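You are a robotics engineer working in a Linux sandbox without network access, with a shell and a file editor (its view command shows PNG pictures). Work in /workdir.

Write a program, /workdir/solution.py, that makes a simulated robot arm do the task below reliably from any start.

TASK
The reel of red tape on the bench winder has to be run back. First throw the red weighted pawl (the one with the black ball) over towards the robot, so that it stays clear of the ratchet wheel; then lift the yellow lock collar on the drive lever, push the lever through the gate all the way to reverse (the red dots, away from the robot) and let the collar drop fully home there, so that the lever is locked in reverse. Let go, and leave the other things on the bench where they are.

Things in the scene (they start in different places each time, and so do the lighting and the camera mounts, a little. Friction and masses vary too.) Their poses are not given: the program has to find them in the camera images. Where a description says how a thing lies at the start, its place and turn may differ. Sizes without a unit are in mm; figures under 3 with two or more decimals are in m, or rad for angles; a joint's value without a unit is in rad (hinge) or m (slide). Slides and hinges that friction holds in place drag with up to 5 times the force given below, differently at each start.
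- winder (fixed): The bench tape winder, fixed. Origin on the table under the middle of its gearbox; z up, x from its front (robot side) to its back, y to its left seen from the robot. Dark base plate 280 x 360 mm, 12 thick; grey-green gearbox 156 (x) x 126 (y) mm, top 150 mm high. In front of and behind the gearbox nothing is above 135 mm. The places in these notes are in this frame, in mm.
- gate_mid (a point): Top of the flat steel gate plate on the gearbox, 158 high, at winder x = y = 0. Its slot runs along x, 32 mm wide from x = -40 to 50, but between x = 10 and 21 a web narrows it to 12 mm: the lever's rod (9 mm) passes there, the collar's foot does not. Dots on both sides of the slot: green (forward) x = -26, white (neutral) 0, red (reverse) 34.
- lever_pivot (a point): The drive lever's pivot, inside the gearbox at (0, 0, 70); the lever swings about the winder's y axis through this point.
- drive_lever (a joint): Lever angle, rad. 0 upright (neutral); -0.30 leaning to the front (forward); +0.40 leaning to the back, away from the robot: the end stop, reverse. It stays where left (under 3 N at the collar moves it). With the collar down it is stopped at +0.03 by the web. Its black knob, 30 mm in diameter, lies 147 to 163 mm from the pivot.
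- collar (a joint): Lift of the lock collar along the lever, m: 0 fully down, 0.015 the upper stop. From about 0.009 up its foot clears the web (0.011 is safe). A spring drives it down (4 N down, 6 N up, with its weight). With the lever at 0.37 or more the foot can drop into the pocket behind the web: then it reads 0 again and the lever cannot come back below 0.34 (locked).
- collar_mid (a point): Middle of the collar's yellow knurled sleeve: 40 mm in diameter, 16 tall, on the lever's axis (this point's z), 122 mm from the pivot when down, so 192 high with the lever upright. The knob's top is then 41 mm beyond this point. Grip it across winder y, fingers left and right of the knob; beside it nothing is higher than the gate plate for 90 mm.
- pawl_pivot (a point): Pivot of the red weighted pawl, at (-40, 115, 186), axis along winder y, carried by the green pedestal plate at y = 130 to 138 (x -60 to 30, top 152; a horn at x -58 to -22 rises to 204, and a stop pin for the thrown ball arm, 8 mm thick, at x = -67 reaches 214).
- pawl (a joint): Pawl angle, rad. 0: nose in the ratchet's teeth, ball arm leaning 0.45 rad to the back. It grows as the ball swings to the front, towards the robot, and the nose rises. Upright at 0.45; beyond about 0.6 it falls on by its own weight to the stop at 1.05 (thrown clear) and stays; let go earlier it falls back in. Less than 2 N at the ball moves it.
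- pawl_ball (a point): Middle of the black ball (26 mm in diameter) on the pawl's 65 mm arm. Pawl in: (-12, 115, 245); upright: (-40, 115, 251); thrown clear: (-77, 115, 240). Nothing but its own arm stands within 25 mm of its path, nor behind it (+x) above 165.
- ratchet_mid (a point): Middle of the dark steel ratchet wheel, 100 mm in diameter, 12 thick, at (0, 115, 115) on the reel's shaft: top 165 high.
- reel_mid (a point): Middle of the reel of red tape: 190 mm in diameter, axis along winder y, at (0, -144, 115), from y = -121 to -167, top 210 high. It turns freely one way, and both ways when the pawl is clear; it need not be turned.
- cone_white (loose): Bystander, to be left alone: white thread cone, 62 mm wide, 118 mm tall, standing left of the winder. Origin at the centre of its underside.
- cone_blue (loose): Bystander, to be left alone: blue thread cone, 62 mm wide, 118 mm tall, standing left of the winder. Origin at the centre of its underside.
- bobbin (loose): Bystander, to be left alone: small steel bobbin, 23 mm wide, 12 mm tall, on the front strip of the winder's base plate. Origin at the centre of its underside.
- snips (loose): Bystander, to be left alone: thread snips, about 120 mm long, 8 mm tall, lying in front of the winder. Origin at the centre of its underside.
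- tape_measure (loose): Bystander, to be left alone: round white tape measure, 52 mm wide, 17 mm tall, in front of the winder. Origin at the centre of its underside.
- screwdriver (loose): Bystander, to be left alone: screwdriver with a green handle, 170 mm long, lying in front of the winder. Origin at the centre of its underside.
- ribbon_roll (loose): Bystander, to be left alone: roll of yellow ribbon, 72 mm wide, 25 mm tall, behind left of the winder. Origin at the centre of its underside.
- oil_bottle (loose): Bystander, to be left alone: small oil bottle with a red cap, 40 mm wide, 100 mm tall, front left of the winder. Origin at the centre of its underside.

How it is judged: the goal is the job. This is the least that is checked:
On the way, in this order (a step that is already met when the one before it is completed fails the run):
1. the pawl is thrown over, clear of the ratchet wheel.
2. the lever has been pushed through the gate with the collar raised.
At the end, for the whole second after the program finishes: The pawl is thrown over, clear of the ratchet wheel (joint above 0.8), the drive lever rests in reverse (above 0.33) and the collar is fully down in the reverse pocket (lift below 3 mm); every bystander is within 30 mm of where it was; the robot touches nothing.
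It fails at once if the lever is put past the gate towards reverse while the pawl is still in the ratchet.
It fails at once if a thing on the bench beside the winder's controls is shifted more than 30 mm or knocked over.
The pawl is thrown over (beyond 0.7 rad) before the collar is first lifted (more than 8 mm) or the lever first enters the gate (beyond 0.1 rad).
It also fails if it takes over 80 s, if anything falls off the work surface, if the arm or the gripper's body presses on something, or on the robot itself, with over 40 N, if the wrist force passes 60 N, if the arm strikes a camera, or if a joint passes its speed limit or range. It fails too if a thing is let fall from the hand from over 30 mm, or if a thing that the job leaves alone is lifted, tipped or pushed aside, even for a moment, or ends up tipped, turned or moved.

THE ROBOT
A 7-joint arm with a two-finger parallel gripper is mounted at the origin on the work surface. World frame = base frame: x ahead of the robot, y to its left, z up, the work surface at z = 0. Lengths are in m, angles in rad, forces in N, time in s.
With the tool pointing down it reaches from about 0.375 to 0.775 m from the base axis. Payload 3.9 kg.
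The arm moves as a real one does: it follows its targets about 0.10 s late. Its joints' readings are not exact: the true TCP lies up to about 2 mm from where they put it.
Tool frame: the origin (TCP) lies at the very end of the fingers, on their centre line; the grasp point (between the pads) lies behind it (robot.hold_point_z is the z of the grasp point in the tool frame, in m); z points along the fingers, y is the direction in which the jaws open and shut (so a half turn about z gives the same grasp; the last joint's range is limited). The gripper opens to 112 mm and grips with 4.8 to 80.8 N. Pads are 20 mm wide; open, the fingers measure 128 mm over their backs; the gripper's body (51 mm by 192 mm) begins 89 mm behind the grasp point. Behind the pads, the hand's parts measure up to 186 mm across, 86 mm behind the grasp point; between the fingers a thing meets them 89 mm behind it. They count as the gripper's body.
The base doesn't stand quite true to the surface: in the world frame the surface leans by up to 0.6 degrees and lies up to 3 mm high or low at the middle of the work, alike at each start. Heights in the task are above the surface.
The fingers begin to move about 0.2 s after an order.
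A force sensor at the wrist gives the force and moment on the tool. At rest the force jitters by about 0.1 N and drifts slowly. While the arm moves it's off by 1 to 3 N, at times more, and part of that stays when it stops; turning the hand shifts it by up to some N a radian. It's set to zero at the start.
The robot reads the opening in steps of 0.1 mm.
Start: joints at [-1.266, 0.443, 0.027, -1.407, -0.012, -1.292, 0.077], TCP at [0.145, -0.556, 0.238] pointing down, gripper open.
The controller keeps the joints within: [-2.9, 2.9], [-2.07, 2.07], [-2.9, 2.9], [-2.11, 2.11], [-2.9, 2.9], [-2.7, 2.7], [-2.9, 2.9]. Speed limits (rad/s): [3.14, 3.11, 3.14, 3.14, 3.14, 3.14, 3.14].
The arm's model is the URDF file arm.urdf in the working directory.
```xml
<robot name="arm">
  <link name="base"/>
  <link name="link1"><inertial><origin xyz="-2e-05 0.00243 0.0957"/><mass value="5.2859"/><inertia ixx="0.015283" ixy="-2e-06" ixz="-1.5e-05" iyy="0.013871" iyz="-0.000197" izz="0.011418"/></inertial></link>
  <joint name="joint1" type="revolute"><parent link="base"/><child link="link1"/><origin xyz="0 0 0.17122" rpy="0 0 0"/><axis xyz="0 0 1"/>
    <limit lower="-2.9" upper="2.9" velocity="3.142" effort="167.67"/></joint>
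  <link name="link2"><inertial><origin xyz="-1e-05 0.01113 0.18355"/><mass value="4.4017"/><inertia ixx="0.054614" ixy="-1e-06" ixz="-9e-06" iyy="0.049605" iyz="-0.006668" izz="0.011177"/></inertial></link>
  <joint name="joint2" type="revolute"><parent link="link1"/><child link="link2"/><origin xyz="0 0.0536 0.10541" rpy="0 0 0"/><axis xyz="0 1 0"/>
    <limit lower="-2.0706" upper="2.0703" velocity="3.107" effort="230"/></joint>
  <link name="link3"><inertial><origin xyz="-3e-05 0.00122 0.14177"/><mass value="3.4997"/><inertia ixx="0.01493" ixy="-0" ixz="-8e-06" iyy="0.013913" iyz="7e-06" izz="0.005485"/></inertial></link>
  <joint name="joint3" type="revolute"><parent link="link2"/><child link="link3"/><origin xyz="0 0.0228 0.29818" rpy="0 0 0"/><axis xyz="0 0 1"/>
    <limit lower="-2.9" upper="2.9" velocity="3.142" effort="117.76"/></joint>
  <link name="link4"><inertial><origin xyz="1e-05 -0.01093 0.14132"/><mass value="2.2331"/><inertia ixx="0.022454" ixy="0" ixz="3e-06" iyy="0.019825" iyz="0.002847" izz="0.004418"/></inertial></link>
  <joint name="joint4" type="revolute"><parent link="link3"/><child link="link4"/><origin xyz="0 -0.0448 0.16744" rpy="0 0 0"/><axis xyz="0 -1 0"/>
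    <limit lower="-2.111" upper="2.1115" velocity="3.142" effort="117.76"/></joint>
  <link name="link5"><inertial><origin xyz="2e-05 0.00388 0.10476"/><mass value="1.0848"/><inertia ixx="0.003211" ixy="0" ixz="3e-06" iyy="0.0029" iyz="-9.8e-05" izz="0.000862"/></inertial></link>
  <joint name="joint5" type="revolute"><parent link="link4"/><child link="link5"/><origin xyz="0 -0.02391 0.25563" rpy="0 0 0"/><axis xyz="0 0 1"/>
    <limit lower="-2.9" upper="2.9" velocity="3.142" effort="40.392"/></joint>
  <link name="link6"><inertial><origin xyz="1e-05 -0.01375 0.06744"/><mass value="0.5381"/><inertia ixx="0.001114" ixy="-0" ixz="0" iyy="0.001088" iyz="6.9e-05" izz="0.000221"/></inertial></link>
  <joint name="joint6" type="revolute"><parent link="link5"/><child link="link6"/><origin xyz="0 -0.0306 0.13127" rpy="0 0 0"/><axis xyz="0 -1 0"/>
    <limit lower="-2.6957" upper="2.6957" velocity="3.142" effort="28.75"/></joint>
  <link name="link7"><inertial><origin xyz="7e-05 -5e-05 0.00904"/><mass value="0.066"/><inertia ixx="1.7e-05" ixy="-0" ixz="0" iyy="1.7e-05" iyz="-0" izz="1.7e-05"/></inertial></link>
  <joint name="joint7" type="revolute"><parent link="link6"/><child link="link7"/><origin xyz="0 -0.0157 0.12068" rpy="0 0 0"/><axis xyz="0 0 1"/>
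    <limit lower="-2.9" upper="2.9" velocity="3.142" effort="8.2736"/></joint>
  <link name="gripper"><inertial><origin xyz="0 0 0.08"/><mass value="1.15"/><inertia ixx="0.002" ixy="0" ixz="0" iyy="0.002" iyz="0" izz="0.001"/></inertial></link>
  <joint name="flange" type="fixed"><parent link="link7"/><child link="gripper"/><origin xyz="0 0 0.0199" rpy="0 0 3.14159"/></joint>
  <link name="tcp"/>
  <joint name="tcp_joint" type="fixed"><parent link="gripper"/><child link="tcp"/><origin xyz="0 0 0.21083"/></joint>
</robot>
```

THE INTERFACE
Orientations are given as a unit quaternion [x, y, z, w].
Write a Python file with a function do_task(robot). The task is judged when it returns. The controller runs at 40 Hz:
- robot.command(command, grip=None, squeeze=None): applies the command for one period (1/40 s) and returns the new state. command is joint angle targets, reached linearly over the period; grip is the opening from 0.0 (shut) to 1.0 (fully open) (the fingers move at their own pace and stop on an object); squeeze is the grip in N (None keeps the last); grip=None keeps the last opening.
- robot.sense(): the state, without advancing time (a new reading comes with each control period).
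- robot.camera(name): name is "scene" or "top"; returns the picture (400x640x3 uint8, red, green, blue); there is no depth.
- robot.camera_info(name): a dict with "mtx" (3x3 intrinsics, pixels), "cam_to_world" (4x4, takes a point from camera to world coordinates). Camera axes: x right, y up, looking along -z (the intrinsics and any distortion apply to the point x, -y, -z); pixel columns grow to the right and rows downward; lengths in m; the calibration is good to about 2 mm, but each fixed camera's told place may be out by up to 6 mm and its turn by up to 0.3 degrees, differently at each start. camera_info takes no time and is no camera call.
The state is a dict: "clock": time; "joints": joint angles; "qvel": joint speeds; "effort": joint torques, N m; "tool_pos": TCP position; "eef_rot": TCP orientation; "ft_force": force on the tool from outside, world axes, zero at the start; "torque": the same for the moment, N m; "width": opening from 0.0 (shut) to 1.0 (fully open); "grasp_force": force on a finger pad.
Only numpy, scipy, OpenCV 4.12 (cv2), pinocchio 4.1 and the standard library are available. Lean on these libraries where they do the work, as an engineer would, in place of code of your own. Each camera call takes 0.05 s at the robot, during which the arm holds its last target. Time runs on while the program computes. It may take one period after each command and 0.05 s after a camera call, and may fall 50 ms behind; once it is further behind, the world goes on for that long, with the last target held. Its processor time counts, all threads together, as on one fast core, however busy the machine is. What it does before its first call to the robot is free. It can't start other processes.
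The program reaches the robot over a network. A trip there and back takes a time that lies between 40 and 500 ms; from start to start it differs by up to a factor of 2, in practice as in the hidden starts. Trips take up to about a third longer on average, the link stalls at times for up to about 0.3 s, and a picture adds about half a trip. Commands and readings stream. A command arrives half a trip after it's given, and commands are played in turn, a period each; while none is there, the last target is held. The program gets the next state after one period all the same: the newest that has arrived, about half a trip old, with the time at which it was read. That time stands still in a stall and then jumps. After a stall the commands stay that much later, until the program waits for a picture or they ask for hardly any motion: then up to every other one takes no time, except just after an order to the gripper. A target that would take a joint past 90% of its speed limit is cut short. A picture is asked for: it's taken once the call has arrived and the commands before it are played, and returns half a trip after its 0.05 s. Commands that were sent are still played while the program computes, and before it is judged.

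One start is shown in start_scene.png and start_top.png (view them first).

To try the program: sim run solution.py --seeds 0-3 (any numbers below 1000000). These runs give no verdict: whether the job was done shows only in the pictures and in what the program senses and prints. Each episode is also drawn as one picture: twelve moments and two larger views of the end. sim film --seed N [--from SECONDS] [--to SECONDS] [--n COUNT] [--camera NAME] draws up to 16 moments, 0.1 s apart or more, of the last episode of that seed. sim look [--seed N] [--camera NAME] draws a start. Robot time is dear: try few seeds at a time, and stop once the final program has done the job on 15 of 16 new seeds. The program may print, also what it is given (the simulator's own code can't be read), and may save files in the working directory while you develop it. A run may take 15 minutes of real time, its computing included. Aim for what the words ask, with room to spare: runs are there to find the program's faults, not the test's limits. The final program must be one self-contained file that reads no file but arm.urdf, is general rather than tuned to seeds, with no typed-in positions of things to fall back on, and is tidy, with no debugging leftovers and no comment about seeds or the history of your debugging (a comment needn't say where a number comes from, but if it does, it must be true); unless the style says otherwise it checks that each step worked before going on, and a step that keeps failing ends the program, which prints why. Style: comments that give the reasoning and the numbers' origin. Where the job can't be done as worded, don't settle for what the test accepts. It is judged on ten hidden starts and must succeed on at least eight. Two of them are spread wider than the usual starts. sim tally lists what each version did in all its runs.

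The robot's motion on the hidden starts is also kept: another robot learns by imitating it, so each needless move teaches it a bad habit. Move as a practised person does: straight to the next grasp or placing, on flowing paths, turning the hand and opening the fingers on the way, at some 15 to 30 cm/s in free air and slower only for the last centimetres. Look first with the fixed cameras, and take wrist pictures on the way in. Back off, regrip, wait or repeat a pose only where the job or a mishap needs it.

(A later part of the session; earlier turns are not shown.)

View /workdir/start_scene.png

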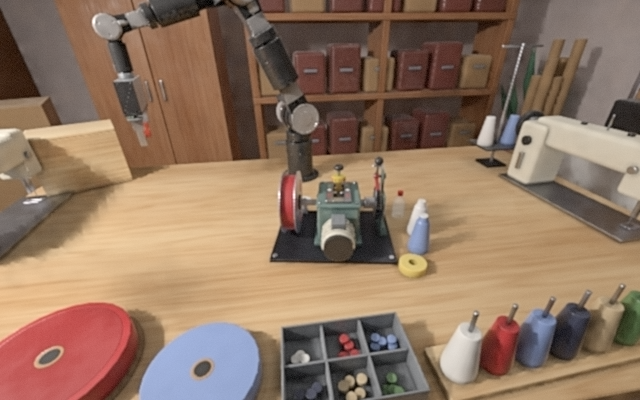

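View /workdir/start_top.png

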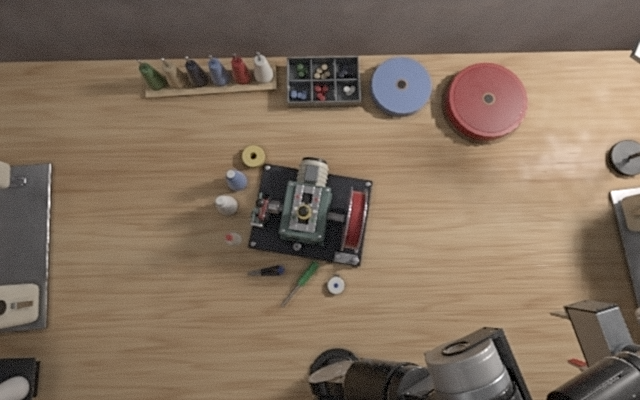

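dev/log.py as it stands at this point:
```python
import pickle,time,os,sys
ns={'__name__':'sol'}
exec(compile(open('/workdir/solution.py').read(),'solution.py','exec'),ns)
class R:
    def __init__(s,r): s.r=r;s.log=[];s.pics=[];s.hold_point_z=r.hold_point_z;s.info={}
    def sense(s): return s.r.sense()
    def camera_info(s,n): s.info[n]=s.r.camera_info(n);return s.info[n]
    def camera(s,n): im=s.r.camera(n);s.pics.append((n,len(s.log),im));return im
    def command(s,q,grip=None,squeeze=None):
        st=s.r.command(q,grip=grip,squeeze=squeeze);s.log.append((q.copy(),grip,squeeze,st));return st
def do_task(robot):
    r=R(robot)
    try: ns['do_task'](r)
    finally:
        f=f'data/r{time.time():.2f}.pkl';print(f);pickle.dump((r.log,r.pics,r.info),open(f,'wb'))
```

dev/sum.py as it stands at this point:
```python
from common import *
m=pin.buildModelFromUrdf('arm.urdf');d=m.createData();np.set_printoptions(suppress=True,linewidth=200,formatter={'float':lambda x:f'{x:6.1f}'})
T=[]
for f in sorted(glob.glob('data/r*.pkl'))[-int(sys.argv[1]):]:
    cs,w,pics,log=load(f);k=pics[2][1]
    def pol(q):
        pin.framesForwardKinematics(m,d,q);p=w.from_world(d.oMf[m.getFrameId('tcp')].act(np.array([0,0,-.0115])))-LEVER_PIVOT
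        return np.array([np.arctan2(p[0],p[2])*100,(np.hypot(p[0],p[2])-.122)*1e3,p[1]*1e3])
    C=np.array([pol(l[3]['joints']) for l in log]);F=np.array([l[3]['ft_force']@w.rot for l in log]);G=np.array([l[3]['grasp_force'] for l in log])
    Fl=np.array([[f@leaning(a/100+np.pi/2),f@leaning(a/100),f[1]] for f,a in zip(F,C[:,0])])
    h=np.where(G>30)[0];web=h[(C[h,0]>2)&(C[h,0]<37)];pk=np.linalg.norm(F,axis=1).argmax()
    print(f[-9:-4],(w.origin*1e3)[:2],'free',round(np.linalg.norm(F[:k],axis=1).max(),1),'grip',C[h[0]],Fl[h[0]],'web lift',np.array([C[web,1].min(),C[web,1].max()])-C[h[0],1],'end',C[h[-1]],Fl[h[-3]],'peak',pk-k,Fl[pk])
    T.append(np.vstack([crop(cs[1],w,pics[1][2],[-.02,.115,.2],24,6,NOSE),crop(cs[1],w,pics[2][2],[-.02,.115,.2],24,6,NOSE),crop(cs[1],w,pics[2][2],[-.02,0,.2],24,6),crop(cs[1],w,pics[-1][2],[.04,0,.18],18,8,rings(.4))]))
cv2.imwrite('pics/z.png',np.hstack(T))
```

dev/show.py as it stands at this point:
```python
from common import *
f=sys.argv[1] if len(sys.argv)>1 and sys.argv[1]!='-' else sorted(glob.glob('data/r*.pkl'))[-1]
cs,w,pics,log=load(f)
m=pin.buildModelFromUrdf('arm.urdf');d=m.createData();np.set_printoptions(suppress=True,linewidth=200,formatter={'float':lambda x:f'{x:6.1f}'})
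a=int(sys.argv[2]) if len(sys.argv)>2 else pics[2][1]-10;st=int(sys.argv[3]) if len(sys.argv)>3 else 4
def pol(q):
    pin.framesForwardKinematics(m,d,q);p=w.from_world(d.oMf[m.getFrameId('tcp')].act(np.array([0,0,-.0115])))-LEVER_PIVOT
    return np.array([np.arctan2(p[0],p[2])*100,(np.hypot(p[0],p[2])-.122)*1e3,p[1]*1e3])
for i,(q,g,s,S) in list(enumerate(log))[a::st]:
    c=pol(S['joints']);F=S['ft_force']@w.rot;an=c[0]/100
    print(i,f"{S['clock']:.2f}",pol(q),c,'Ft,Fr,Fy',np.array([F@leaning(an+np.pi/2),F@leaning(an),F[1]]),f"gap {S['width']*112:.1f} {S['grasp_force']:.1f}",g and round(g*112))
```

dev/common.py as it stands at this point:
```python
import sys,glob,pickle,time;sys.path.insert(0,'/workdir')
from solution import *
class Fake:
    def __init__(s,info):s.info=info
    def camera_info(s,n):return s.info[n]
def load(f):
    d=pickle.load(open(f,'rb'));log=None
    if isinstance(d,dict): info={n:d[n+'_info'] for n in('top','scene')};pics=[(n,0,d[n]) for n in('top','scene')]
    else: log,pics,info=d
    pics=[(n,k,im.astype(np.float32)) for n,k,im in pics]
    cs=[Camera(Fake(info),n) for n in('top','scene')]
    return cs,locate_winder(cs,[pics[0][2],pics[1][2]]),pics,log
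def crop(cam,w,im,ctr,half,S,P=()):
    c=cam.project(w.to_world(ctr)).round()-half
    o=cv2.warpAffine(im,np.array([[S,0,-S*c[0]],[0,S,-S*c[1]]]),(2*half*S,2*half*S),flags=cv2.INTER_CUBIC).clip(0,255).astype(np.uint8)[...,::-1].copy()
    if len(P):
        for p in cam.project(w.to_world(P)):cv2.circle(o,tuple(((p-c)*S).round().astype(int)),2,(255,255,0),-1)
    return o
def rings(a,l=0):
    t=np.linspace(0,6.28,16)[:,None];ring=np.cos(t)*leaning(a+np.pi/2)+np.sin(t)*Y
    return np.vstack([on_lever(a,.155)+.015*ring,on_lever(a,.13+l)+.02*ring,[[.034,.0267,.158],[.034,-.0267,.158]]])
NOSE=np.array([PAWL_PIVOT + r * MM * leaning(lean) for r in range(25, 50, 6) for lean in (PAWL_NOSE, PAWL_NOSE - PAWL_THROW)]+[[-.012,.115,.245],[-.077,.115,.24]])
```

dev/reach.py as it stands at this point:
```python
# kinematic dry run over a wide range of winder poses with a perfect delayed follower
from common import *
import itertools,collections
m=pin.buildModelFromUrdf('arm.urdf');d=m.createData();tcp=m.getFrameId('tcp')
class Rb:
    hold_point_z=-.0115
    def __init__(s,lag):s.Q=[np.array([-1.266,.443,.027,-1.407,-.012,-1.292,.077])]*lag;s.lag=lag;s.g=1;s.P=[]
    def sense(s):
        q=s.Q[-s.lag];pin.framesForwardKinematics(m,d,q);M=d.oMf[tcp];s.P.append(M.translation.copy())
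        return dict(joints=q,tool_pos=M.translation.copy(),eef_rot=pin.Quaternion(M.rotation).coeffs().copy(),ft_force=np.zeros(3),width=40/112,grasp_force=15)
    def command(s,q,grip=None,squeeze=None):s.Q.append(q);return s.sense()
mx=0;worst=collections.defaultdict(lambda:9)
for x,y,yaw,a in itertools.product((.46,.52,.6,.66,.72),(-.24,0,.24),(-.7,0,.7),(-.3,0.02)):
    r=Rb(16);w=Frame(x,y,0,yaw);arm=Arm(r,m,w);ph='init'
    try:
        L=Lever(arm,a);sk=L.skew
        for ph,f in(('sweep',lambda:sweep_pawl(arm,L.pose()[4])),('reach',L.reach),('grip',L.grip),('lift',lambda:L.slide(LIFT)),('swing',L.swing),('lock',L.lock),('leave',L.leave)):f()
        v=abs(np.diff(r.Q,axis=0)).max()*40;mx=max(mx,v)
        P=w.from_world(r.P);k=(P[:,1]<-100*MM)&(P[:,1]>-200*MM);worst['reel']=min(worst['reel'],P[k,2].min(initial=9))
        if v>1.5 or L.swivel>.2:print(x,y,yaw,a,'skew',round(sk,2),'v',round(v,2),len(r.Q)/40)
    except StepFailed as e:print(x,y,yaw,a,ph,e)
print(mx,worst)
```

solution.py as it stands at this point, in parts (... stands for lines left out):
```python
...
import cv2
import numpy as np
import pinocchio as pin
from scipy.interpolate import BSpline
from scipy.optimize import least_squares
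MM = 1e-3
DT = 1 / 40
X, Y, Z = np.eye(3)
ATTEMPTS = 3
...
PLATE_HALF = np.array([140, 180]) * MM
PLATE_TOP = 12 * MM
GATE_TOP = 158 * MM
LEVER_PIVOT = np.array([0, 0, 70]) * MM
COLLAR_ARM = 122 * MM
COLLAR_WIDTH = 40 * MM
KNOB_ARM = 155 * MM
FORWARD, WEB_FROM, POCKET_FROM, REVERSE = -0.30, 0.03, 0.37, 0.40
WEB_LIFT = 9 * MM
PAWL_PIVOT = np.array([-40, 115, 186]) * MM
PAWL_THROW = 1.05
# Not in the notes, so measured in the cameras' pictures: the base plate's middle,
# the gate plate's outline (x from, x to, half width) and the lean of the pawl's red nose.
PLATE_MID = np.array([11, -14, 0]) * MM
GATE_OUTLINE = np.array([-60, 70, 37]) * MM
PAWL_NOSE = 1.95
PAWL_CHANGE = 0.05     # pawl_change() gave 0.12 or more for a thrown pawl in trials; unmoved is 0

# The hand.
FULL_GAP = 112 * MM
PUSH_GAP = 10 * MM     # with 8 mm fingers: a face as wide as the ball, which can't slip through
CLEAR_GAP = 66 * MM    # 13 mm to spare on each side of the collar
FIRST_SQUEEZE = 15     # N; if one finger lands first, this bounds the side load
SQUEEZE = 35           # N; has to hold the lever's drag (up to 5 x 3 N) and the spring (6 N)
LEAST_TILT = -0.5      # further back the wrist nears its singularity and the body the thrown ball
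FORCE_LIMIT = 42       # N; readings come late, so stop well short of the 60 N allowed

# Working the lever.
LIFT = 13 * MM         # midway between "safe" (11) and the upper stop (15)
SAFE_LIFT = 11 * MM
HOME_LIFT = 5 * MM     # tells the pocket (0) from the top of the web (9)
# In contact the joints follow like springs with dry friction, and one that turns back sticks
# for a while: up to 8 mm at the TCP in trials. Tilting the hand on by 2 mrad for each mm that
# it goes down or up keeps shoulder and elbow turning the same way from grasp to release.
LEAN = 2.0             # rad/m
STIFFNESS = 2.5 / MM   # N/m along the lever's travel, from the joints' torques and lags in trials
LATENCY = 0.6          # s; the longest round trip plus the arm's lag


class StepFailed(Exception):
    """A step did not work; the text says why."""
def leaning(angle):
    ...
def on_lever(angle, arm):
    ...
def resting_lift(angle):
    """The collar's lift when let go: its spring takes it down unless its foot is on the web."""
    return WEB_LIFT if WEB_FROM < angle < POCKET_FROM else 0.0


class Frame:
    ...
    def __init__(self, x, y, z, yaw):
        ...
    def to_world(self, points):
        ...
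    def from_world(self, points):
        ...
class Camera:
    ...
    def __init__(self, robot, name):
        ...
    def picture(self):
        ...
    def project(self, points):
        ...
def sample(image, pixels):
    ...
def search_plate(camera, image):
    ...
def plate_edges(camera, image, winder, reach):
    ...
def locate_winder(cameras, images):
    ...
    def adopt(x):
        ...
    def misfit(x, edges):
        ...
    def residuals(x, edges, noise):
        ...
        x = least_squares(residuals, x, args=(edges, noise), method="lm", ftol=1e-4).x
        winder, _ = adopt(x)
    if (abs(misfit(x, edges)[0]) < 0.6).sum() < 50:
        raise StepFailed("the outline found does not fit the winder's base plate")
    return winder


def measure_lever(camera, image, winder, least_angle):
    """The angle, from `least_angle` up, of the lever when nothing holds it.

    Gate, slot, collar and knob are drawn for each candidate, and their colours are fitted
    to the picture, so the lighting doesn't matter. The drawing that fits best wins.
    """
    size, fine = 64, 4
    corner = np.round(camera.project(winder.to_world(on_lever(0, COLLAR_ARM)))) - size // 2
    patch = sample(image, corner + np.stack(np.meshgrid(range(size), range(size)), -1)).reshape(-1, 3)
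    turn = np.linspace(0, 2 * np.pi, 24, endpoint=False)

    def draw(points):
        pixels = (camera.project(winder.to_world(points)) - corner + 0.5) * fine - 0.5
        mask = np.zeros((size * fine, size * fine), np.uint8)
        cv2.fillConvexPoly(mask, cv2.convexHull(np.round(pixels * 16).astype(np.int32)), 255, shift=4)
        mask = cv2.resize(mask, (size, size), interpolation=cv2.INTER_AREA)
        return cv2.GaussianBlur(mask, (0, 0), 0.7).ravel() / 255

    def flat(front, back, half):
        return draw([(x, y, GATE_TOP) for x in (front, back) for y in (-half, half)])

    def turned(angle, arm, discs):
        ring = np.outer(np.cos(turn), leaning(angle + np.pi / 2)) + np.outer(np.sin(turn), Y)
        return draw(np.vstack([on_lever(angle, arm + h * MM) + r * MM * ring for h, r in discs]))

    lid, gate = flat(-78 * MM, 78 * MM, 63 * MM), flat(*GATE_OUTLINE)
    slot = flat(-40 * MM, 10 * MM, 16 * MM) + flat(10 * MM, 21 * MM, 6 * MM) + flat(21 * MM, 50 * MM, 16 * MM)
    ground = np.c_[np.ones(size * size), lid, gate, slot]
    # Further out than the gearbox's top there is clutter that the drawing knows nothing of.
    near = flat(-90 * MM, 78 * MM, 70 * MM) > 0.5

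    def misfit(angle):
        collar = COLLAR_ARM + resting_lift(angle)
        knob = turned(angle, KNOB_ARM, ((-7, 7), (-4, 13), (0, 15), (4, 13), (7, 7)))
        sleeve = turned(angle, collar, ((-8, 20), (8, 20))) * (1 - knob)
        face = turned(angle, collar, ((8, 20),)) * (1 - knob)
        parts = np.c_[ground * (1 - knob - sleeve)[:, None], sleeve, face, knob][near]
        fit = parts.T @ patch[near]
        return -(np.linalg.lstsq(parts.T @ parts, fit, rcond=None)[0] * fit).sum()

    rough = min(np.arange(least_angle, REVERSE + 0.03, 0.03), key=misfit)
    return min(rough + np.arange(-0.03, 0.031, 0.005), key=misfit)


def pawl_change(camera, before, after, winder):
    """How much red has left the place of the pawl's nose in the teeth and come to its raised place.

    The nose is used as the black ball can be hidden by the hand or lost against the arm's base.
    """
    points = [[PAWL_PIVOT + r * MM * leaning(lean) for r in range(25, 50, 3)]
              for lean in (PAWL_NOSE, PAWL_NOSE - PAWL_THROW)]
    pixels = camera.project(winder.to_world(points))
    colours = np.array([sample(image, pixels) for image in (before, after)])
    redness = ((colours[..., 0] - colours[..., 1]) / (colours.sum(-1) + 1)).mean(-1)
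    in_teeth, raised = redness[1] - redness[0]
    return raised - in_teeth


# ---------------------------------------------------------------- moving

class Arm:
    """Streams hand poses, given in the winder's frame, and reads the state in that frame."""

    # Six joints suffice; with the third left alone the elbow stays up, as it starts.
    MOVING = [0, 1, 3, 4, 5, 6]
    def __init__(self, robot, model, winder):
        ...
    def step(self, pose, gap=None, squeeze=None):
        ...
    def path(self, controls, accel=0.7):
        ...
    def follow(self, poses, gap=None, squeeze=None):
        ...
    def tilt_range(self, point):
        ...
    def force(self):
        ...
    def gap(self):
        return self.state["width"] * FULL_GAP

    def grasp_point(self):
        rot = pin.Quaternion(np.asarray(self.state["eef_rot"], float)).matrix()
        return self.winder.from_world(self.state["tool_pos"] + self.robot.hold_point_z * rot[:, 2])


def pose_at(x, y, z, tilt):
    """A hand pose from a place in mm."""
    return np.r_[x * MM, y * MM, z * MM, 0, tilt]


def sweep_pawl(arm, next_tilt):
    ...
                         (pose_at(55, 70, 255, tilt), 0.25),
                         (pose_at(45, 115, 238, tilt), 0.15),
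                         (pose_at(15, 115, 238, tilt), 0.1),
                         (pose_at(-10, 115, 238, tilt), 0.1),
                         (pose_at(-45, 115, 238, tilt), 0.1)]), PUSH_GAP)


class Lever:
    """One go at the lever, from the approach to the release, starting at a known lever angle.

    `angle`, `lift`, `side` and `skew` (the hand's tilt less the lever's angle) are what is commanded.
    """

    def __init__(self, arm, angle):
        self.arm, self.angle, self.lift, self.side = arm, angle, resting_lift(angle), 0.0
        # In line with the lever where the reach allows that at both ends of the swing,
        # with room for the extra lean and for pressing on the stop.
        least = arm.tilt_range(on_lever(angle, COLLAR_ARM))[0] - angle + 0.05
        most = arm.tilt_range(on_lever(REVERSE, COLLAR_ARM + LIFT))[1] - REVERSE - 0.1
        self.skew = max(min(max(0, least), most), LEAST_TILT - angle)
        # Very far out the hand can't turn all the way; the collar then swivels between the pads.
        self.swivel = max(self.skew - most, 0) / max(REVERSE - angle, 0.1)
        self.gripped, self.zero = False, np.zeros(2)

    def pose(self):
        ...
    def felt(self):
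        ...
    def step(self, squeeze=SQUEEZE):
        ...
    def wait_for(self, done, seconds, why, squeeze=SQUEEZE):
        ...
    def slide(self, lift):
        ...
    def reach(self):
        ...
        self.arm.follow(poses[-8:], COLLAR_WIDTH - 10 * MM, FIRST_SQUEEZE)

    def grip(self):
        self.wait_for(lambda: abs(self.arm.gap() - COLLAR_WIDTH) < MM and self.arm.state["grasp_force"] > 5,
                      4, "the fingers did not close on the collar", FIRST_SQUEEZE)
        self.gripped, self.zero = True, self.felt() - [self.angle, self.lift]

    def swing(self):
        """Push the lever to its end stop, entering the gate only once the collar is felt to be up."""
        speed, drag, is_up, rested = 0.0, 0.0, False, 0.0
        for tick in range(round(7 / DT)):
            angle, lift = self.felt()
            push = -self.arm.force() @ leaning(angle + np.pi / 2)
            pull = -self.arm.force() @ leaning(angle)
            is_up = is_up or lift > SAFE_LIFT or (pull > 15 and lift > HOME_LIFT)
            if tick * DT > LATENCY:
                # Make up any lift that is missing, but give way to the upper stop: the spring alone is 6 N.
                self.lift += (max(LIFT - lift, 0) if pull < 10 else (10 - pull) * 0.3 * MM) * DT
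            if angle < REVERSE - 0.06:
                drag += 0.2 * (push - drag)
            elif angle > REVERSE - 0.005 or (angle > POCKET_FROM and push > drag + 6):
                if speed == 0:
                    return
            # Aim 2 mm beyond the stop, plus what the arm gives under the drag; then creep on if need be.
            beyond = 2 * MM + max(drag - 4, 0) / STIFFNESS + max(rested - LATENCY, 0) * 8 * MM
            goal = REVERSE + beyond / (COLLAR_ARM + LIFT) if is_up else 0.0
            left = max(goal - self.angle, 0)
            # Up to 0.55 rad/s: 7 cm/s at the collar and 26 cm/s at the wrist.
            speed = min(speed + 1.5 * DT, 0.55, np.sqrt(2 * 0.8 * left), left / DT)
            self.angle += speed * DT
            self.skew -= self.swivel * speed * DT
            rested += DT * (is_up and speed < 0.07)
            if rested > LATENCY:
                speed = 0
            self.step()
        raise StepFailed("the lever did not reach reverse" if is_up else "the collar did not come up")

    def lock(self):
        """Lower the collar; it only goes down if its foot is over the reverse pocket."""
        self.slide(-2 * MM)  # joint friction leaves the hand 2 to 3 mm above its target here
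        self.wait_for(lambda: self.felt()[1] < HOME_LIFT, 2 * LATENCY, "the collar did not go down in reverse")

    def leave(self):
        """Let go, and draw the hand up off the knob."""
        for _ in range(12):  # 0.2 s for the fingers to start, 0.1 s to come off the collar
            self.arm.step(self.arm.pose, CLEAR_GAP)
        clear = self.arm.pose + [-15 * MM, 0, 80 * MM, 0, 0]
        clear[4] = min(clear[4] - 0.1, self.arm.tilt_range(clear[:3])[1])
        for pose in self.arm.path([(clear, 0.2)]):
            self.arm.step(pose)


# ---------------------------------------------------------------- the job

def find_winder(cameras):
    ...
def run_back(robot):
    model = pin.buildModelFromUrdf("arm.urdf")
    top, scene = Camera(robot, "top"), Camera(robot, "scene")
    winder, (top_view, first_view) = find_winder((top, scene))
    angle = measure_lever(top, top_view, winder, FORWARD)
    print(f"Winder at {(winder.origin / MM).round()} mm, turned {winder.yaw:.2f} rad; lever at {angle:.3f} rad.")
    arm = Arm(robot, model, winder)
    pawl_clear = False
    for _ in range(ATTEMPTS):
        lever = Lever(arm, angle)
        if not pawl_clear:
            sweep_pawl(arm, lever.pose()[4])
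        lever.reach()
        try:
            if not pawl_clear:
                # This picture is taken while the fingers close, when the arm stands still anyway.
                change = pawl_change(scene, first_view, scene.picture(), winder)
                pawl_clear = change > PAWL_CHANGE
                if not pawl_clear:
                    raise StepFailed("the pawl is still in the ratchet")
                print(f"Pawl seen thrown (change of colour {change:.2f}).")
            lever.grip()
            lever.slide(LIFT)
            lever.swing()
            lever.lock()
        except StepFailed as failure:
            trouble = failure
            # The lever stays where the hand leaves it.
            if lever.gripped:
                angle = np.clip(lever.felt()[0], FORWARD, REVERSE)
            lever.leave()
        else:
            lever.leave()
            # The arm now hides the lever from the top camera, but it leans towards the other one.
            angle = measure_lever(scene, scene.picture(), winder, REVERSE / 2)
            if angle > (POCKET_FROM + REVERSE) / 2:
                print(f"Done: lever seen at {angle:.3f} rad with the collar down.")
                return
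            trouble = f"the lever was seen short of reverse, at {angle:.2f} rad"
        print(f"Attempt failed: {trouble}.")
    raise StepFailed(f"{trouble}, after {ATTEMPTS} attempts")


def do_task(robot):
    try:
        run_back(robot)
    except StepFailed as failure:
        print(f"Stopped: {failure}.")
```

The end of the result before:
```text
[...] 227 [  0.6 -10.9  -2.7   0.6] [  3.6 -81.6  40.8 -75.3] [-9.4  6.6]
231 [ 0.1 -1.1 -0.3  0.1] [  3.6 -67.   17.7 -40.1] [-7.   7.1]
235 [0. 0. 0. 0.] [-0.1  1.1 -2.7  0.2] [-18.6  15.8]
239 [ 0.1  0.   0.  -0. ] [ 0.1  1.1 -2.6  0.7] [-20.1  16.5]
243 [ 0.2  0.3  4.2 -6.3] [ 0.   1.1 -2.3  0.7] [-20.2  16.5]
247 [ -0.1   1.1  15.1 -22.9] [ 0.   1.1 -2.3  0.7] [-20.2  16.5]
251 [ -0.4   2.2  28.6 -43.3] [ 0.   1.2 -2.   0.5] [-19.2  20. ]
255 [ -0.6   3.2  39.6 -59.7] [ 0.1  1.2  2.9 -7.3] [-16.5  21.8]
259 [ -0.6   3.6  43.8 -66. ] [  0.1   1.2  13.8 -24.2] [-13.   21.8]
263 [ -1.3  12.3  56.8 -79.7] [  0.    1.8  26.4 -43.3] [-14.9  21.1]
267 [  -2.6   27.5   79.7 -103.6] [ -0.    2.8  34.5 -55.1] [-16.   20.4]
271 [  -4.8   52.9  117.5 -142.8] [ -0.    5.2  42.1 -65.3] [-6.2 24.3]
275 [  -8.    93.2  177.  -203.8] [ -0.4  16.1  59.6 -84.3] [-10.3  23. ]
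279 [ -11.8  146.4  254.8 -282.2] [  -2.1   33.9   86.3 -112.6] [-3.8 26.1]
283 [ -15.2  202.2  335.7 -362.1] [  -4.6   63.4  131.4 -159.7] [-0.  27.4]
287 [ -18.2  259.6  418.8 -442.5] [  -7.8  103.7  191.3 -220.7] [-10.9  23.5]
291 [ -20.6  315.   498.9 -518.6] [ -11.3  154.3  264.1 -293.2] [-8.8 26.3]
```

```bash
cd /workdir; python - <<'E'
s=open('solution.py').read()
def rep(a,b):
    global s
    assert s.count(a)==1,a
    s=s.replace(a,b)
a=s.index("def pose_at");b=s.index("class Lever")
s=s[:a]+'''def sweep_pawl(arm):
    """Come round behind the ball and sweep it towards the robot, in one movement."""
    # Fingertips' x, y, z in mm, and speed in m/s.
    route = [((45, -60, 280), 0.3),   # well above the reel (210) and the knob (233)
             ((55, 70, 250), 0.25),
             ((48, 115, 223), 0.15),  # behind the ball, where nothing is above 165
             # The ball has to climb at first. The fingers climb with it, or their friction
             # would hold it down; their tips stay 7 mm or more below its middle.
             ((22, 115, 222), 0.1),
             ((-10, 115, 240), 0.1),
             # This leaves the ball at x = -68, half a pad and its radius further on: pawl
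             # angle 0.9, 18 mm past where it falls on by itself and 9 mm short of its stop.
             ((-45, 115, 237), 0.1)]
    places = [np.array(place) * MM for place, _ in route]
    tilt = min(0, *(arm.tilt_range(place)[1] for place in places))
    controls = [(np.r_[place, 0, tilt], speed) for place, (_, speed) in zip(places, route)]
    halfway = (arm.pose + controls[0][0]) / 2
    halfway[2] = 290 * MM
    arm.follow(arm.path([(halfway, 0.3)] + controls), PUSH_GAP)


'''+s[b:]
rep("sweep_pawl(arm, lever.pose()[4])","sweep_pawl(arm)")
a=s.index("def pawl_change");b=s.index("# ---------------------------------------------------------------- moving")
s=s[:a]+'''def nose_redness(camera, image, winder):
    """How red the picture is where the pawl's nose lies when it is in the teeth.

    The nose is used as the black ball can be hidden by the hand or lost against the arm's base.
    """
    nose = PAWL_PIVOT + np.outer(np.arange(25, 50, 3) * MM, leaning(PAWL_NOSE))
    colours = sample(image, camera.project(winder.to_world(nose))[None])[0]
    return np.mean((colours[:, 0] - colours[:, 1]) / (colours.sum(1) + 1))


'''+s[b:]
rep("PAWL_THROW = 1.05\n","")
rep("PAWL_CHANGE = 0.05     # pawl_change() gave 0.12 or more for a thrown pawl in trials; unmoved is 0","NOSE_GONE = 0.06       # throwing the pawl lowered nose_redness() by 0.13 to 0.19 in trials")
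rep('''                change = pawl_change(scene, first_view, scene.picture(), winder)
                pawl_clear = change > PAWL_CHANGE
''','''                fall = nose_redness(scene, first_view, winder) - nose_redness(scene, scene.picture(), winder)
                pawl_clear = fall > NOSE_GONE
''')
rep('f"Pawl seen thrown (change of colour {change:.2f})."','f"Pawl seen thrown: redness at the teeth down by {fall:.2f}."')
rep("by 2 mrad for each mm","by 3 mrad for each mm");rep("LEAN = 2.0","LEAN = 3.0")
rep("- REVERSE - 0.1\n","- REVERSE - 0.12\n")
rep("self.slide(-2 * MM)  # joint friction leaves the hand 2 to 3 mm above its target here","self.slide(-MM)  # joint friction leaves the hand a little above its target")
rep("# Aim 2 mm beyond","# Aim 1 mm beyond");rep("beyond = 2 * MM +","beyond = MM +");rep("angle > REVERSE - 0.005","angle > REVERSE - 0.01")
open('solution.py','w').write(s)
E
sed -i 's/sweep_pawl(arm,L.pose()\[4\])/sweep_pawl(arm)/; s/ or L.swivel>.2//' dev/reach.py; sed -i 's/(PAWL_NOSE, PAWL_NOSE - PAWL_THROW)/(PAWL_NOSE,)/' dev/common.py; python dev/reach.py; sim run dev/log.py --seeds 4,7,20,21,22,23 | grep -v drawn; python dev/sum.py 6
```

```text
0.6 0.24 0 -0.3 skew -0.2 v 1.51 12.675
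0.66 -0.24 -0.7 -0.3 skew -0.2 v 1.55 11.6
0.66 0 -0.7 -0.3 skew -0.2 v 1.63 12.075
0.66 0.24 0 -0.3 skew -0.2 v 1.54 12.8
1.6321926572772671 defaultdict(<function <lambda> at 0x7f61853d1580>, {'reel': np.float64(0.23853055742509793)})
seed 4: ran (13.32 s, 0.07 s of it while the program computed)
  peaks (forces smoothed over 0.04 s; joint_speed as a share of its limit): {'wrist_N': 19.29, 'joint_speed': 0.31}
  printed:
    Winder at [615.  69.   0.] mm, turned -0.31 rad; lever at -0.120 rad.
    Pawl seen thrown: redness at the teeth down by 0.15.
    Done: lever seen at 0.405 rad with the collar down.
    data/r1799215518.68.pkl
seed 7: ran (13.56 s)
  peaks (forces smoothed over 0.04 s; joint_speed as a share of its limit): {'wrist_N': 11.19, 'joint_speed': 0.36}
  printed:
    Winder at [624.  13.   0.] mm, turned -0.10 rad; lever at -0.190 rad.
    Pawl seen thrown: redness at the teeth down by 0.17.
    Done: lever seen at 0.410 rad with the collar down.
    data/r1799215519.30.pkl
seed 20: ran (24.08 s, 0.05 s of it while the program computed)
  peaks (forces smoothed over 0.04 s; joint_speed as a share of its limit): {'wrist_N': 23.96, 'joint_speed': 0.3}
  printed:
    Winder at [524. 198.   0.] mm, turned 0.47 rad; lever at -0.200 rad.
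    Pawl seen thrown: redness at the teeth down by 0.17.
    Attempt failed: the lever was seen short of reverse, at 0.37 rad.
    Attempt failed: the lever was seen short of reverse, at 0.37 rad.
    Attempt failed: the lever was seen short of reverse, at 0.37 rad.
    Stopped: the lever was seen short of reverse, at 0.37 rad, after 3 attempts.
    data/r1799215534.22.pkl
seed 21: ran (12.41 s)
  peaks (forces smoothed over 0.04 s; joint_speed as a share of its limit): {'wrist_N': 14.62, 'joint_speed': 0.24}
  printed:
    Winder at [514.  -7.   1.] mm, turned -0.43 rad; lever at -0.140 rad.
    Pawl seen thrown: redness at the teeth down by 0.16.
    Done: lever seen at 0.405 rad with the collar down.
    data/r1799215519.55.pkl
seed 22: ran (12.83 s, 0.05 s of it while the program computed)
  peaks (forces smoothed over 0.04 s; joint_speed as a share of its limit): {'wrist_N': 14.19, 'joint_speed': 0.31}
  printed:
    Winder at [567. -90.   0.] mm, turned -0.02 rad; lever at -0.040 rad.
    Pawl seen thrown: redness at the teeth down by 0.16.
    Done: lever seen at 0.425 rad with the collar down.
    data/r1799215538.96.pkl
seed 23: ran (13.34 s, 0.05 s of it while the program computed)
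  peaks (forces smoothed over 0.04 s; joint_speed as a share of its limit): {'wrist_N': 11.81, 'joint_speed': 0.29}
  printed:
    Winder at [558.  -3.   0.] mm, turned 0.12 rad; lever at -0.115 rad.
    Pawl seen thrown: redness at the teeth down by 0.15.
    Done: lever seen at 0.415 rad with the collar down.
    data/r1799215539.54.pkl
6 run
18.68 [ 614.6   69.2] free 3.8 grip [ -12.0   -0.8    0.0] [   1.1   -1.9    2.5] web lift [  13.0   14.8] end [  40.1    3.3    1.1] [  -6.7   16.5    4.4] peak 118 [  -7.4   18.4    4.3]
19.30 [ 624.5   12.8] free 2.9 grip [ -19.1   -0.7   -0.8] [   0.7   -0.1   -4.2] web lift [  13.6   14.9] end [  39.3    2.3    0.1] [  -7.1    7.1   -0.9] peak 126 [  -8.0   11.1   -0.2]
19.55 [ 513.6   -6.7] free 2.6 grip [ -14.8   -0.8   -3.1] [   1.3   -1.8   -9.7] web lift [  12.9   14.0] end [  41.3    0.4   -2.6] [   0.0    5.3   -4.4] peak 3 [   1.9    0.7  -20.9]
34.22 [ 523.6  197.8] free 4.0 grip [ -20.2   -1.0    3.8] [  -2.3    6.3   11.1] web lift [   0.2   13.9] end [  37.4   -0.8    4.4] [ -11.7    9.9   10.4] peak 429 [  -0.3    8.1   24.9]
38.96 [ 566.6  -89.8] free 2.3 grip [  -4.3   -1.1   -0.3] [   0.6   -2.6   -1.4] web lift [  13.3   15.2] end [  39.1    1.4   -0.3] [  -9.5    9.5   -1.9] peak 113 [  -8.9   13.2   -0.9]
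39.54 [ 557.9   -2.6] free 3.1 grip [ -11.7   -0.9    0.8] [  -1.0    0.6    4.9] web lift [  13.9   15.5] end [  39.4    1.1    1.4] [  -7.4    4.1    4.8] peak 119 [  -6.7   11.7    6.0]
```

```bash
cd /workdir; python dev/show.py data/r*34.22.pkl 250 8 | head -50; python - <<'E'
import sys;sys.path.insert(0,'dev')
from common import *
cs,w,pics,log=load(glob.glob('data/r*34.22.pkl')[0]);print([c.error*1e3 for c in cs])
cv2.imwrite('pics/z.png',np.vstack([np.hstack([crop(cs[1],w,pics[k][2],[.02,0,.18],30,9,rings(a)) for k,a in((1,-.2),(3,.4),(5,.4))]),np.hstack([crop(cs[0],w,pics[0][2],[0,0,.18],30,9,rings(-.2)),crop(cs[1],w,pics[2][2],[0,0,.18],30,9),crop(cs[1],w,pics[3][2],[.02,0,.18],30,9)])]))
E
```

View /workdir/pics/z.png

```text
250 7.03 [ -20.1    4.2    0.0] [ -19.4   57.6   -0.0] Ft,Fr,Fy [  -0.8    1.0   -0.1] gap 66.0 0.0 30
258 7.76 [ -20.0   -0.0   -0.0] [ -20.3   -0.9   -0.6] Ft,Fr,Fy [  -0.7    2.0   13.4] gap 48.5 7.1 None
266 7.94 [ -20.0    1.2    0.4] [ -20.2   -1.0    3.8] Ft,Fr,Fy [  -2.5    6.2   11.0] gap 39.7 15.0 None
274 8.15 [ -20.0    8.5    0.7] [ -20.2   -1.0    3.8] Ft,Fr,Fy [  -2.4    6.1   10.9] gap 39.5 35.0 None
282 8.33 [ -20.0   13.0    1.0] [ -20.2    1.1    3.9] Ft,Fr,Fy [   0.3   -4.4    9.8] gap 39.5 35.0 None
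290 8.55 [ -16.6   13.0    1.1] [ -20.0    9.8    4.0] Ft,Fr,Fy [  -0.9   -5.2    7.1] gap 39.5 35.0 None
298 8.75 [  -7.4   13.0    1.3] [ -19.5   12.7    4.1] Ft,Fr,Fy [  -1.1   -5.7    6.1] gap 39.5 35.0 None
306 8.95 [   3.6   13.0    1.4] [ -14.9   13.5    4.2] Ft,Fr,Fy [  -1.2   -5.6    5.9] gap 39.5 35.0 None
314 9.16 [  14.6   13.0    1.5] [  -4.1   13.3    4.3] Ft,Fr,Fy [  -0.5   -5.3    4.6] gap 39.5 35.0 None
322 9.34 [  25.5   13.0    1.6] [   6.1   12.8    4.5] Ft,Fr,Fy [  -0.4   -5.1    5.1] gap 39.5 35.0 None
330 9.55 [  33.9   13.0    1.7] [  17.7   12.9    4.5] Ft,Fr,Fy [   0.1   -4.7    3.9] gap 39.5 35.0 None
338 9.74 [  39.1   13.0    1.8] [  28.0   12.4    4.6] Ft,Fr,Fy [   0.0   -4.5    4.9] gap 39.5 35.0 None
346 9.96 [  40.7   13.0    1.8] [  36.6   11.6    4.6] Ft,Fr,Fy [   0.6   -4.9    5.3] gap 39.5 35.0 None
354 10.16 [  40.7   11.7    1.9] [  40.1   11.2    4.6] Ft,Fr,Fy [  -4.7   -5.6    5.3] gap 39.5 35.0 None
362 10.36 [  40.7    3.9    2.0] [  40.1   11.2    4.6] Ft,Fr,Fy [  -6.2   -5.3    4.7] gap 39.5 35.0 None
370 10.54 [  40.7   -1.0    2.1] [  40.1    9.2    4.6] Ft,Fr,Fy [  -4.7   -4.5    4.2] gap 39.5 35.0 None
378 10.74 [  40.7   -1.0    2.1] [  40.1    1.4    4.6] Ft,Fr,Fy [  -5.2   -3.6    3.9] gap 39.5 35.0 66
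386 10.95 [  40.7   -1.0    2.1] [  40.1    0.3    4.6] Ft,Fr,Fy [  -5.6    7.6    4.9] gap 39.5 35.0 66
394 11.15 [  37.6    4.8    2.1] [  40.2    0.1    4.2] Ft,Fr,Fy [  -0.7   -0.8   -0.1] gap 41.6 0.0 None
402 11.36 [  26.3   32.9    2.1] [  40.3   -0.5    3.2] Ft,Fr,Fy [  -0.8    0.3   -0.5] gap 63.5 0.0 None
410 11.56 [  18.2   64.0    2.1] [  35.5    7.0    2.7] Ft,Fr,Fy [  -0.1   -0.7   -1.4] gap 66.0 0.0 None
418 11.76 [  16.5   72.2    2.1] [  23.3   42.9    2.7] Ft,Fr,Fy [  -0.7    0.3   -0.1] gap 66.0 0.0 None
426 12.36 [  21.0   74.9    1.6] [  16.6   71.8    2.8] Ft,Fr,Fy [  -0.5    0.0   -0.9] gap 66.0 0.0 66
434 12.56 [  33.0   81.9    0.4] [  16.7   71.6    2.2] Ft,Fr,Fy [  -1.1   -0.6   -0.3] gap 66.0 0.0 66
442 12.75 [  36.4   70.7    0.0] [  23.4   80.6    1.4] Ft,Fr,Fy [  -0.9   -0.4   -0.7] gap 66.0 0.0 66
450 12.93 [  36.6   41.0    0.0] [  33.3   84.3    0.4] Ft,Fr,Fy [  -0.2    1.2   -0.5] gap 66.0 0.0 66
458 13.15 [  36.7   18.4    0.0] [  38.0   61.2   -0.1] Ft,Fr,Fy [  -0.1   -0.7   -0.2] gap 66.0 0.0 66
466 13.36 [  36.9    3.5    0.0] [  37.9   31.5   -0.2] Ft,Fr,Fy [  -0.9   -0.4   -0.4] gap 66.0 0.0 30
474 13.53 [  37.0    0.0   -0.0] [  36.9   18.3   -0.1] Ft,Fr,Fy [  -1.0    0.1   -0.7] gap 66.0 0.0 None
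482 13.75 [  37.0    0.0   -0.0] [  38.0    2.4    0.1] Ft,Fr,Fy [  -0.4   -0.3   -0.5] gap 66.0 0.0 None
490 13.96 [  37.0    0.0   -0.0] [  37.1   -1.1    1.0] Ft,Fr,Fy [  -0.3    2.3   12.9] gap 46.5 7.4 None
498 14.16 [  37.0    1.9    0.5] [  37.1   -1.4    4.1] Ft,Fr,Fy [  -0.2    9.7   19.8] gap 39.7 15.0 None
506 14.36 [  37.0    9.5    1.0] [  37.1   -1.3    4.1] Ft,Fr,Fy [   0.5    5.4   19.2] gap 39.5 35.0 None
514 14.54 [  37.0   13.0    1.5] [  36.9    1.6    4.1] Ft,Fr,Fy [   2.7   -5.1   20.6] gap 39.5 35.0 None
522 14.76 [  37.0   13.0    2.1] [  37.1    8.7    4.1] Ft,Fr,Fy [   1.1   -5.0   18.5] gap 39.5 35.0 None
530 14.96 [  37.9   13.0    2.6] [  37.3   10.1    4.2] Ft,Fr,Fy [   1.5   -5.3   16.6] gap 39.5 35.0 None
538 15.16 [  40.7   13.0    3.0] [  37.3   10.2    4.3] Ft,Fr,Fy [   1.8   -5.9   14.2] gap 39.5 35.0 None
546 15.36 [  40.7   13.1    3.3] [  37.5   11.6    4.4] Ft,Fr,Fy [  -7.0   -4.4   11.8] gap 39.5 35.0 None
554 15.55 [  40.7    8.3    3.6] [  37.6    9.5    4.4] Ft,Fr,Fy [ -12.5   -5.2   10.6] gap 39.5 35.0 None
562 15.75 [  40.7    0.4    3.8] [  37.6    9.7    4.4] Ft,Fr,Fy [ -11.6   -4.4   10.1] gap 39.5 35.0 None
570 15.96 [  40.7   -1.0    4.1] [  37.5    3.1    4.4] Ft,Fr,Fy [ -10.6   -3.6    9.4] gap 39.5 35.0 None
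578 16.16 [  40.7   -1.0    4.1] [  37.4   -0.8    4.4] Ft,Fr,Fy [ -11.4   11.3    9.9] gap 39.5 35.0 66
586 16.36 [  40.0    0.4    4.1] [  37.4   -0.8    4.4] Ft,Fr,Fy [ -11.4   10.0    9.4] gap 39.5 35.0 None
594 16.56 [  30.9   19.9    4.1] [  38.8   -1.7    1.9] Ft,Fr,Fy [  -0.4    0.2   -0.4] gap 55.1 0.0 None
602 16.75 [  20.3   54.6    4.1] [  39.4   -0.1    2.5] Ft,Fr,Fy [   0.6   -1.2   -0.0] gap 65.8 0.0 None
610 16.96 [  16.6   71.7    4.1] [  27.5   28.6    3.5] Ft,Fr,Fy [  -0.2   -0.1   -1.9] gap 66.0 0.0 None
618 17.55 [  17.9   73.2    3.7] [  16.5   72.0    3.7] Ft,Fr,Fy [  -0.4    0.1   -0.5] gap 66.0 0.0 66
626 17.73 [  29.3   79.6    1.5] [  16.6   71.8    3.7] Ft,Fr,Fy [  -0.6    0.3   -0.8] gap 66.0 0.0 66
634 17.96 [  35.8   78.4    0.2] [  20.6   77.7    3.9] Ft,Fr,Fy [  -0.8    1.1   -0.7] gap 66.0 0.0 66
642 18.15 [  36.6   51.7    0.0] [  31.7   84.6    3.1] Ft,Fr,Fy [  -0.6    1.3   -0.4] gap 66.0 0.0 66
[array([ 0.04902262,  0.60728197, -1.06144034,  0.4471677 ,  0.08600301,
       -0.11074558]), array([-0.04901079, -0.60729943,  0.80496494,  0.13571429,  0.13110013,
        0.52073191])]
```

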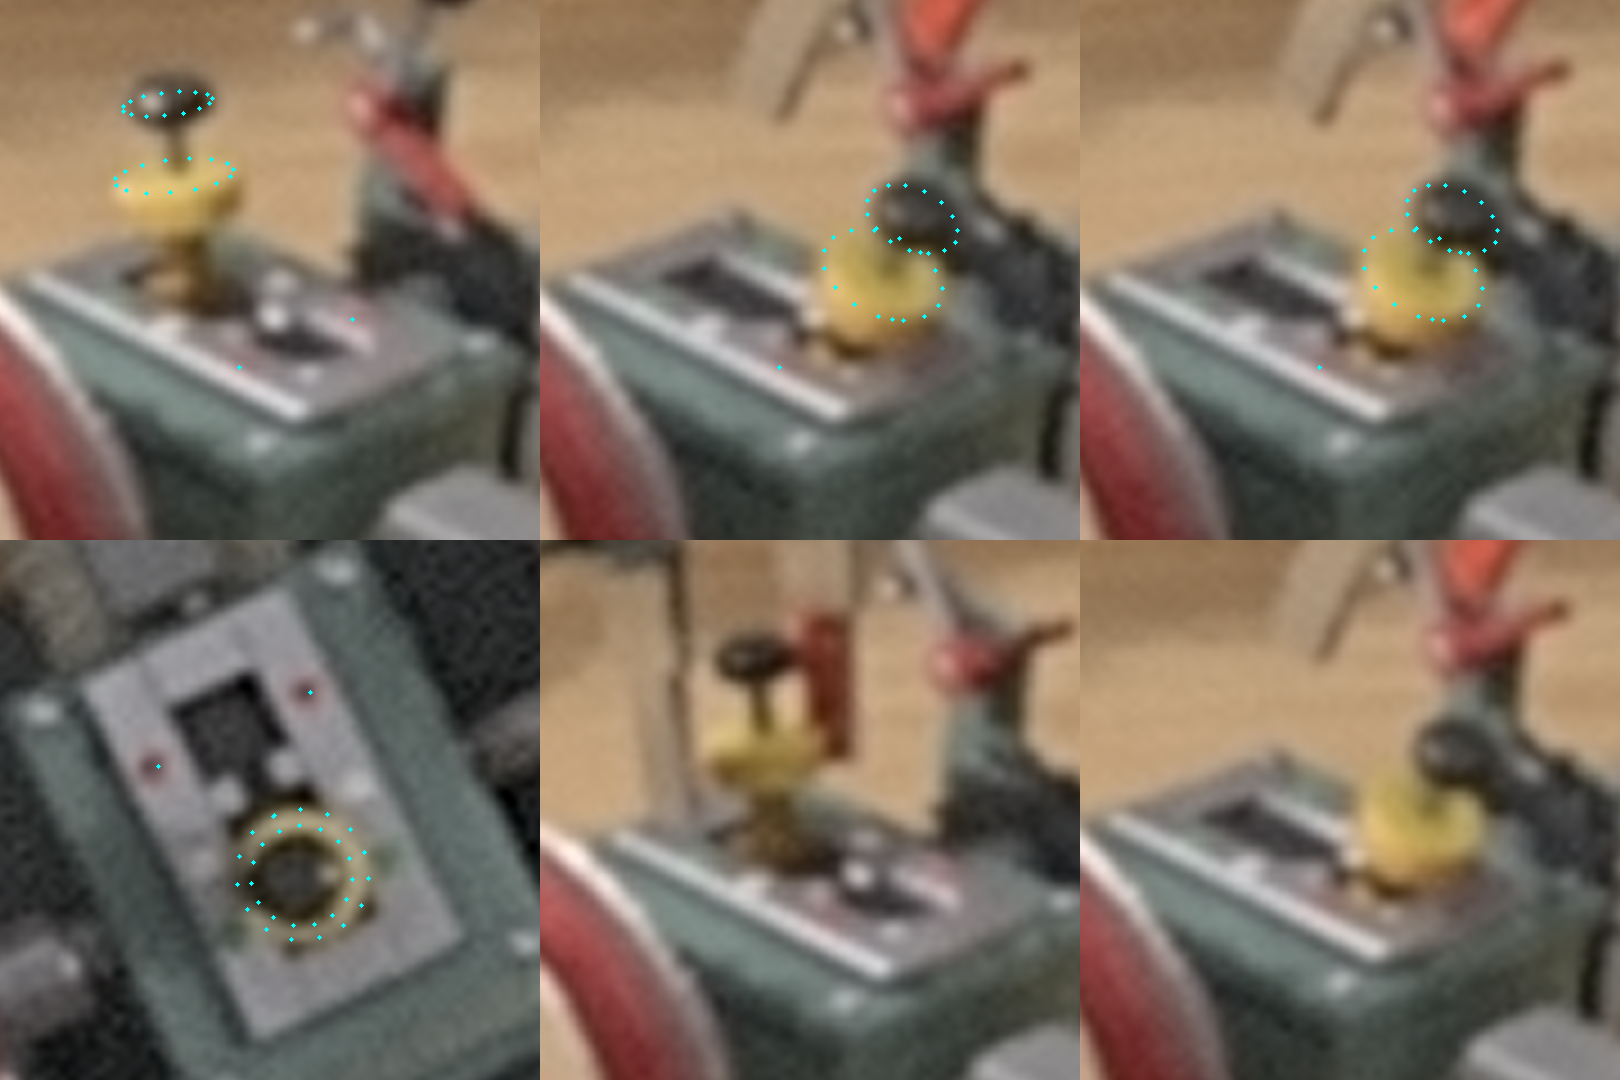

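```bash
cd /workdir; python - <<'E'
s=open('solution.py').read()
def rep(a,b):
    global s
    assert s.count(a)==1,a
    s=s.replace(a,b)
rep('''def measure_lever(camera, image, winder, least_angle):
    """The angle, from `least_angle` up, of the lever when nothing holds it.
''','''def measure_lever(camera, image, winder):
    """The lever's angle, seen from above.
''')
rep("np.arange(least_angle,","np.arange(FORWARD,")
rep("measure_lever(top, top_view, winder, FORWARD)","measure_lever(top, top_view, winder)")
rep("HOME_LIFT = 5 * MM     # tells the pocket (0) from the top of the web (9)","POCKET_DROP = 7.5 * MM  # over the web the collar can go down 6 mm at most, over the pocket 9 or more")
a=s.index("    def swing(self)");b=s.index("    def leave(self)")
s=s[:a]+'''    def swing(self):
        """Push the lever to its end stop, entering the gate only once the collar is felt to be up."""
        speed, drag, waited, is_up = 0.0, 0.0, 0.0, False
        for tick in range(round(7 / DT)):
            angle, lift = self.felt()
            push = -self.arm.force() @ leaning(angle + np.pi / 2)
            pull = -self.arm.force() @ leaning(angle)
            # The spring pulls with 6 N at most, so much more than that is the upper stop.
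            is_up = is_up or lift > SAFE_LIFT or (pull > 15 and lift > WEB_LIFT)
            if tick * DT > LATENCY:
                # Make up any lift that is missing, but give way to the upper stop.
                self.lift += (max(LIFT - lift, 0) if pull < 10 else (10 - pull) * 0.3 * MM) * DT
            if angle < POCKET_FROM - 0.03:
                drag += 0.2 * (push - drag)

            # Aim 1 mm beyond the stop, plus what the arm gives under a heavy drag.
            # If the lever is still not there once the readings have caught up, creep on.
            beyond = MM + max(drag - 4, 0) / STIFFNESS + max(waited - LATENCY, 0) * 8 * MM
            goal = REVERSE + beyond / (COLLAR_ARM + LIFT) if is_up else 0.0
            left = max(goal - self.angle, 0)
            if is_up and left < 0.003:
                if angle > REVERSE - 0.01 or (angle > POCKET_FROM and push > drag + 6):
                    return
                waited += DT
            # Up to 0.55 rad/s, which is 7 cm/s at the collar and 26 cm/s at the wrist; braking is gentle.
            speed = min(speed + 1.5 * DT, 0.55, np.sqrt(2 * 0.8 * left), left / DT)
            self.angle += speed * DT
            self.skew -= self.swivel * speed * DT
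            self.step()
        raise StepFailed("the lever did not reach reverse" if is_up else "the collar did not come up")

    def lock(self):
        """Lower the collar. That it goes down freely proves that its foot is in the reverse pocket."""
        high = self.felt()[1]
        self.slide(-MM)  # joint friction leaves the hand a little above its target
        self.wait_for(lambda: high - self.felt()[1] > POCKET_DROP and self.arm.force() @ leaning(self.angle) < 20,
                      2 * LATENCY, "the collar did not go down in reverse")
        return high

'''+s[b:]
a=s.index("            lever.lock()");b=s.index("def do_task")
s=s[:a]+'''            lever.lock()
        except StepFailed as failure:
            trouble = failure
            print(f"Attempt failed: {trouble}.")
            # The lever stays where the hand leaves it.
            if lever.gripped:
                angle = np.clip(lever.felt()[0], FORWARD, REVERSE)
            lever.leave()
        else:
            angle, lift = lever.leave()
            print(f"Done: let go with the lever felt at {angle:.3f} rad and the collar at {lift / MM:.1f} mm.")
            return
    raise StepFailed(f"{trouble}, after {ATTEMPTS} attempts")


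'''+s[b:]
rep("        return high\n","")
rep('''        """Let go, and draw the hand up off the knob."""''','''        """Let go, and draw the hand up off the knob. Returns what was felt as the fingers opened."""''')
rep('''        clear = self.arm.pose +''','''        last = self.felt()
        clear = self.arm.pose +''')
rep('''            self.arm.step(pose)

''','''            self.arm.step(pose)
        if self.arm.gap() < COLLAR_WIDTH + 10 * MM:
            raise StepFailed("the fingers did not open")
        return last

''')
open('solution.py','w').write(s)
E
python dev/reach.py | tail -3
cat > dev/fault.py <<'E'
exec(open('/workdir/dev/log.py').read())
import numpy as np
real=ns['sweep_pawl'];n=[0,0]
def sweep(arm):
    n[0]+=1
    if n[0]>1: return real(arm)
    arm.follow(arm.path([(np.r_[.045,-.06,.29,0,0],.3),(np.r_[-.045,.115,.28,0,0],.3)]),.01)
ns['sweep_pawl']=sweep
L=ns['Lever'];sw=L.swing
def swing(self):
    n[1]+=1
    if n[1]==1: ns['REVERSE'],ns['POCKET_FROM']=.32,.29
    try: sw(self)
    finally: ns['REVERSE'],ns['POCKET_FROM']=.40,.37
L.swing=swing
E
sim run dev/fault.py --seeds 20; python dev/show.py - 560 8 | sed -n 1,70p
```

```text
0.72 0.24 0.7 -0.3 leave the fingers did not open
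0.72 0.24 0.7 0.02 leave the fingers did not open
0 defaultdict(<function <lambda> at 0x7fab363d1580>, {})
seed 20: ran (17.6 s, 0.05 s of it while the program computed)
  peaks (forces smoothed over 0.04 s; joint_speed as a share of its limit): {'wrist_N': 21.74, 'joint_speed': 0.42}
  printed:
    Winder at [524. 198.   0.] mm, turned 0.47 rad; lever at -0.200 rad.
    Attempt failed: the pawl is still in the ratchet.
    Pawl seen thrown: redness at the teeth down by 0.17.
    Done: let go with the lever felt at 0.348 rad and the collar at 1.2 mm.
    data/r1799215653.61.pkl
seed 20 drawn, picture: /workdir/pics/film_25_20.png
1 run
560 15.73 [  16.7   48.0    1.9] [  33.0   -0.0    2.3] Ft,Fr,Fy [   0.4   -0.8   -0.6] gap 65.4 0.0 None
568 15.93 [  12.1   71.9    1.9] [  23.2   20.0    2.2] Ft,Fr,Fy [   0.0   -0.5    0.7] gap 66.0 0.0 None
```

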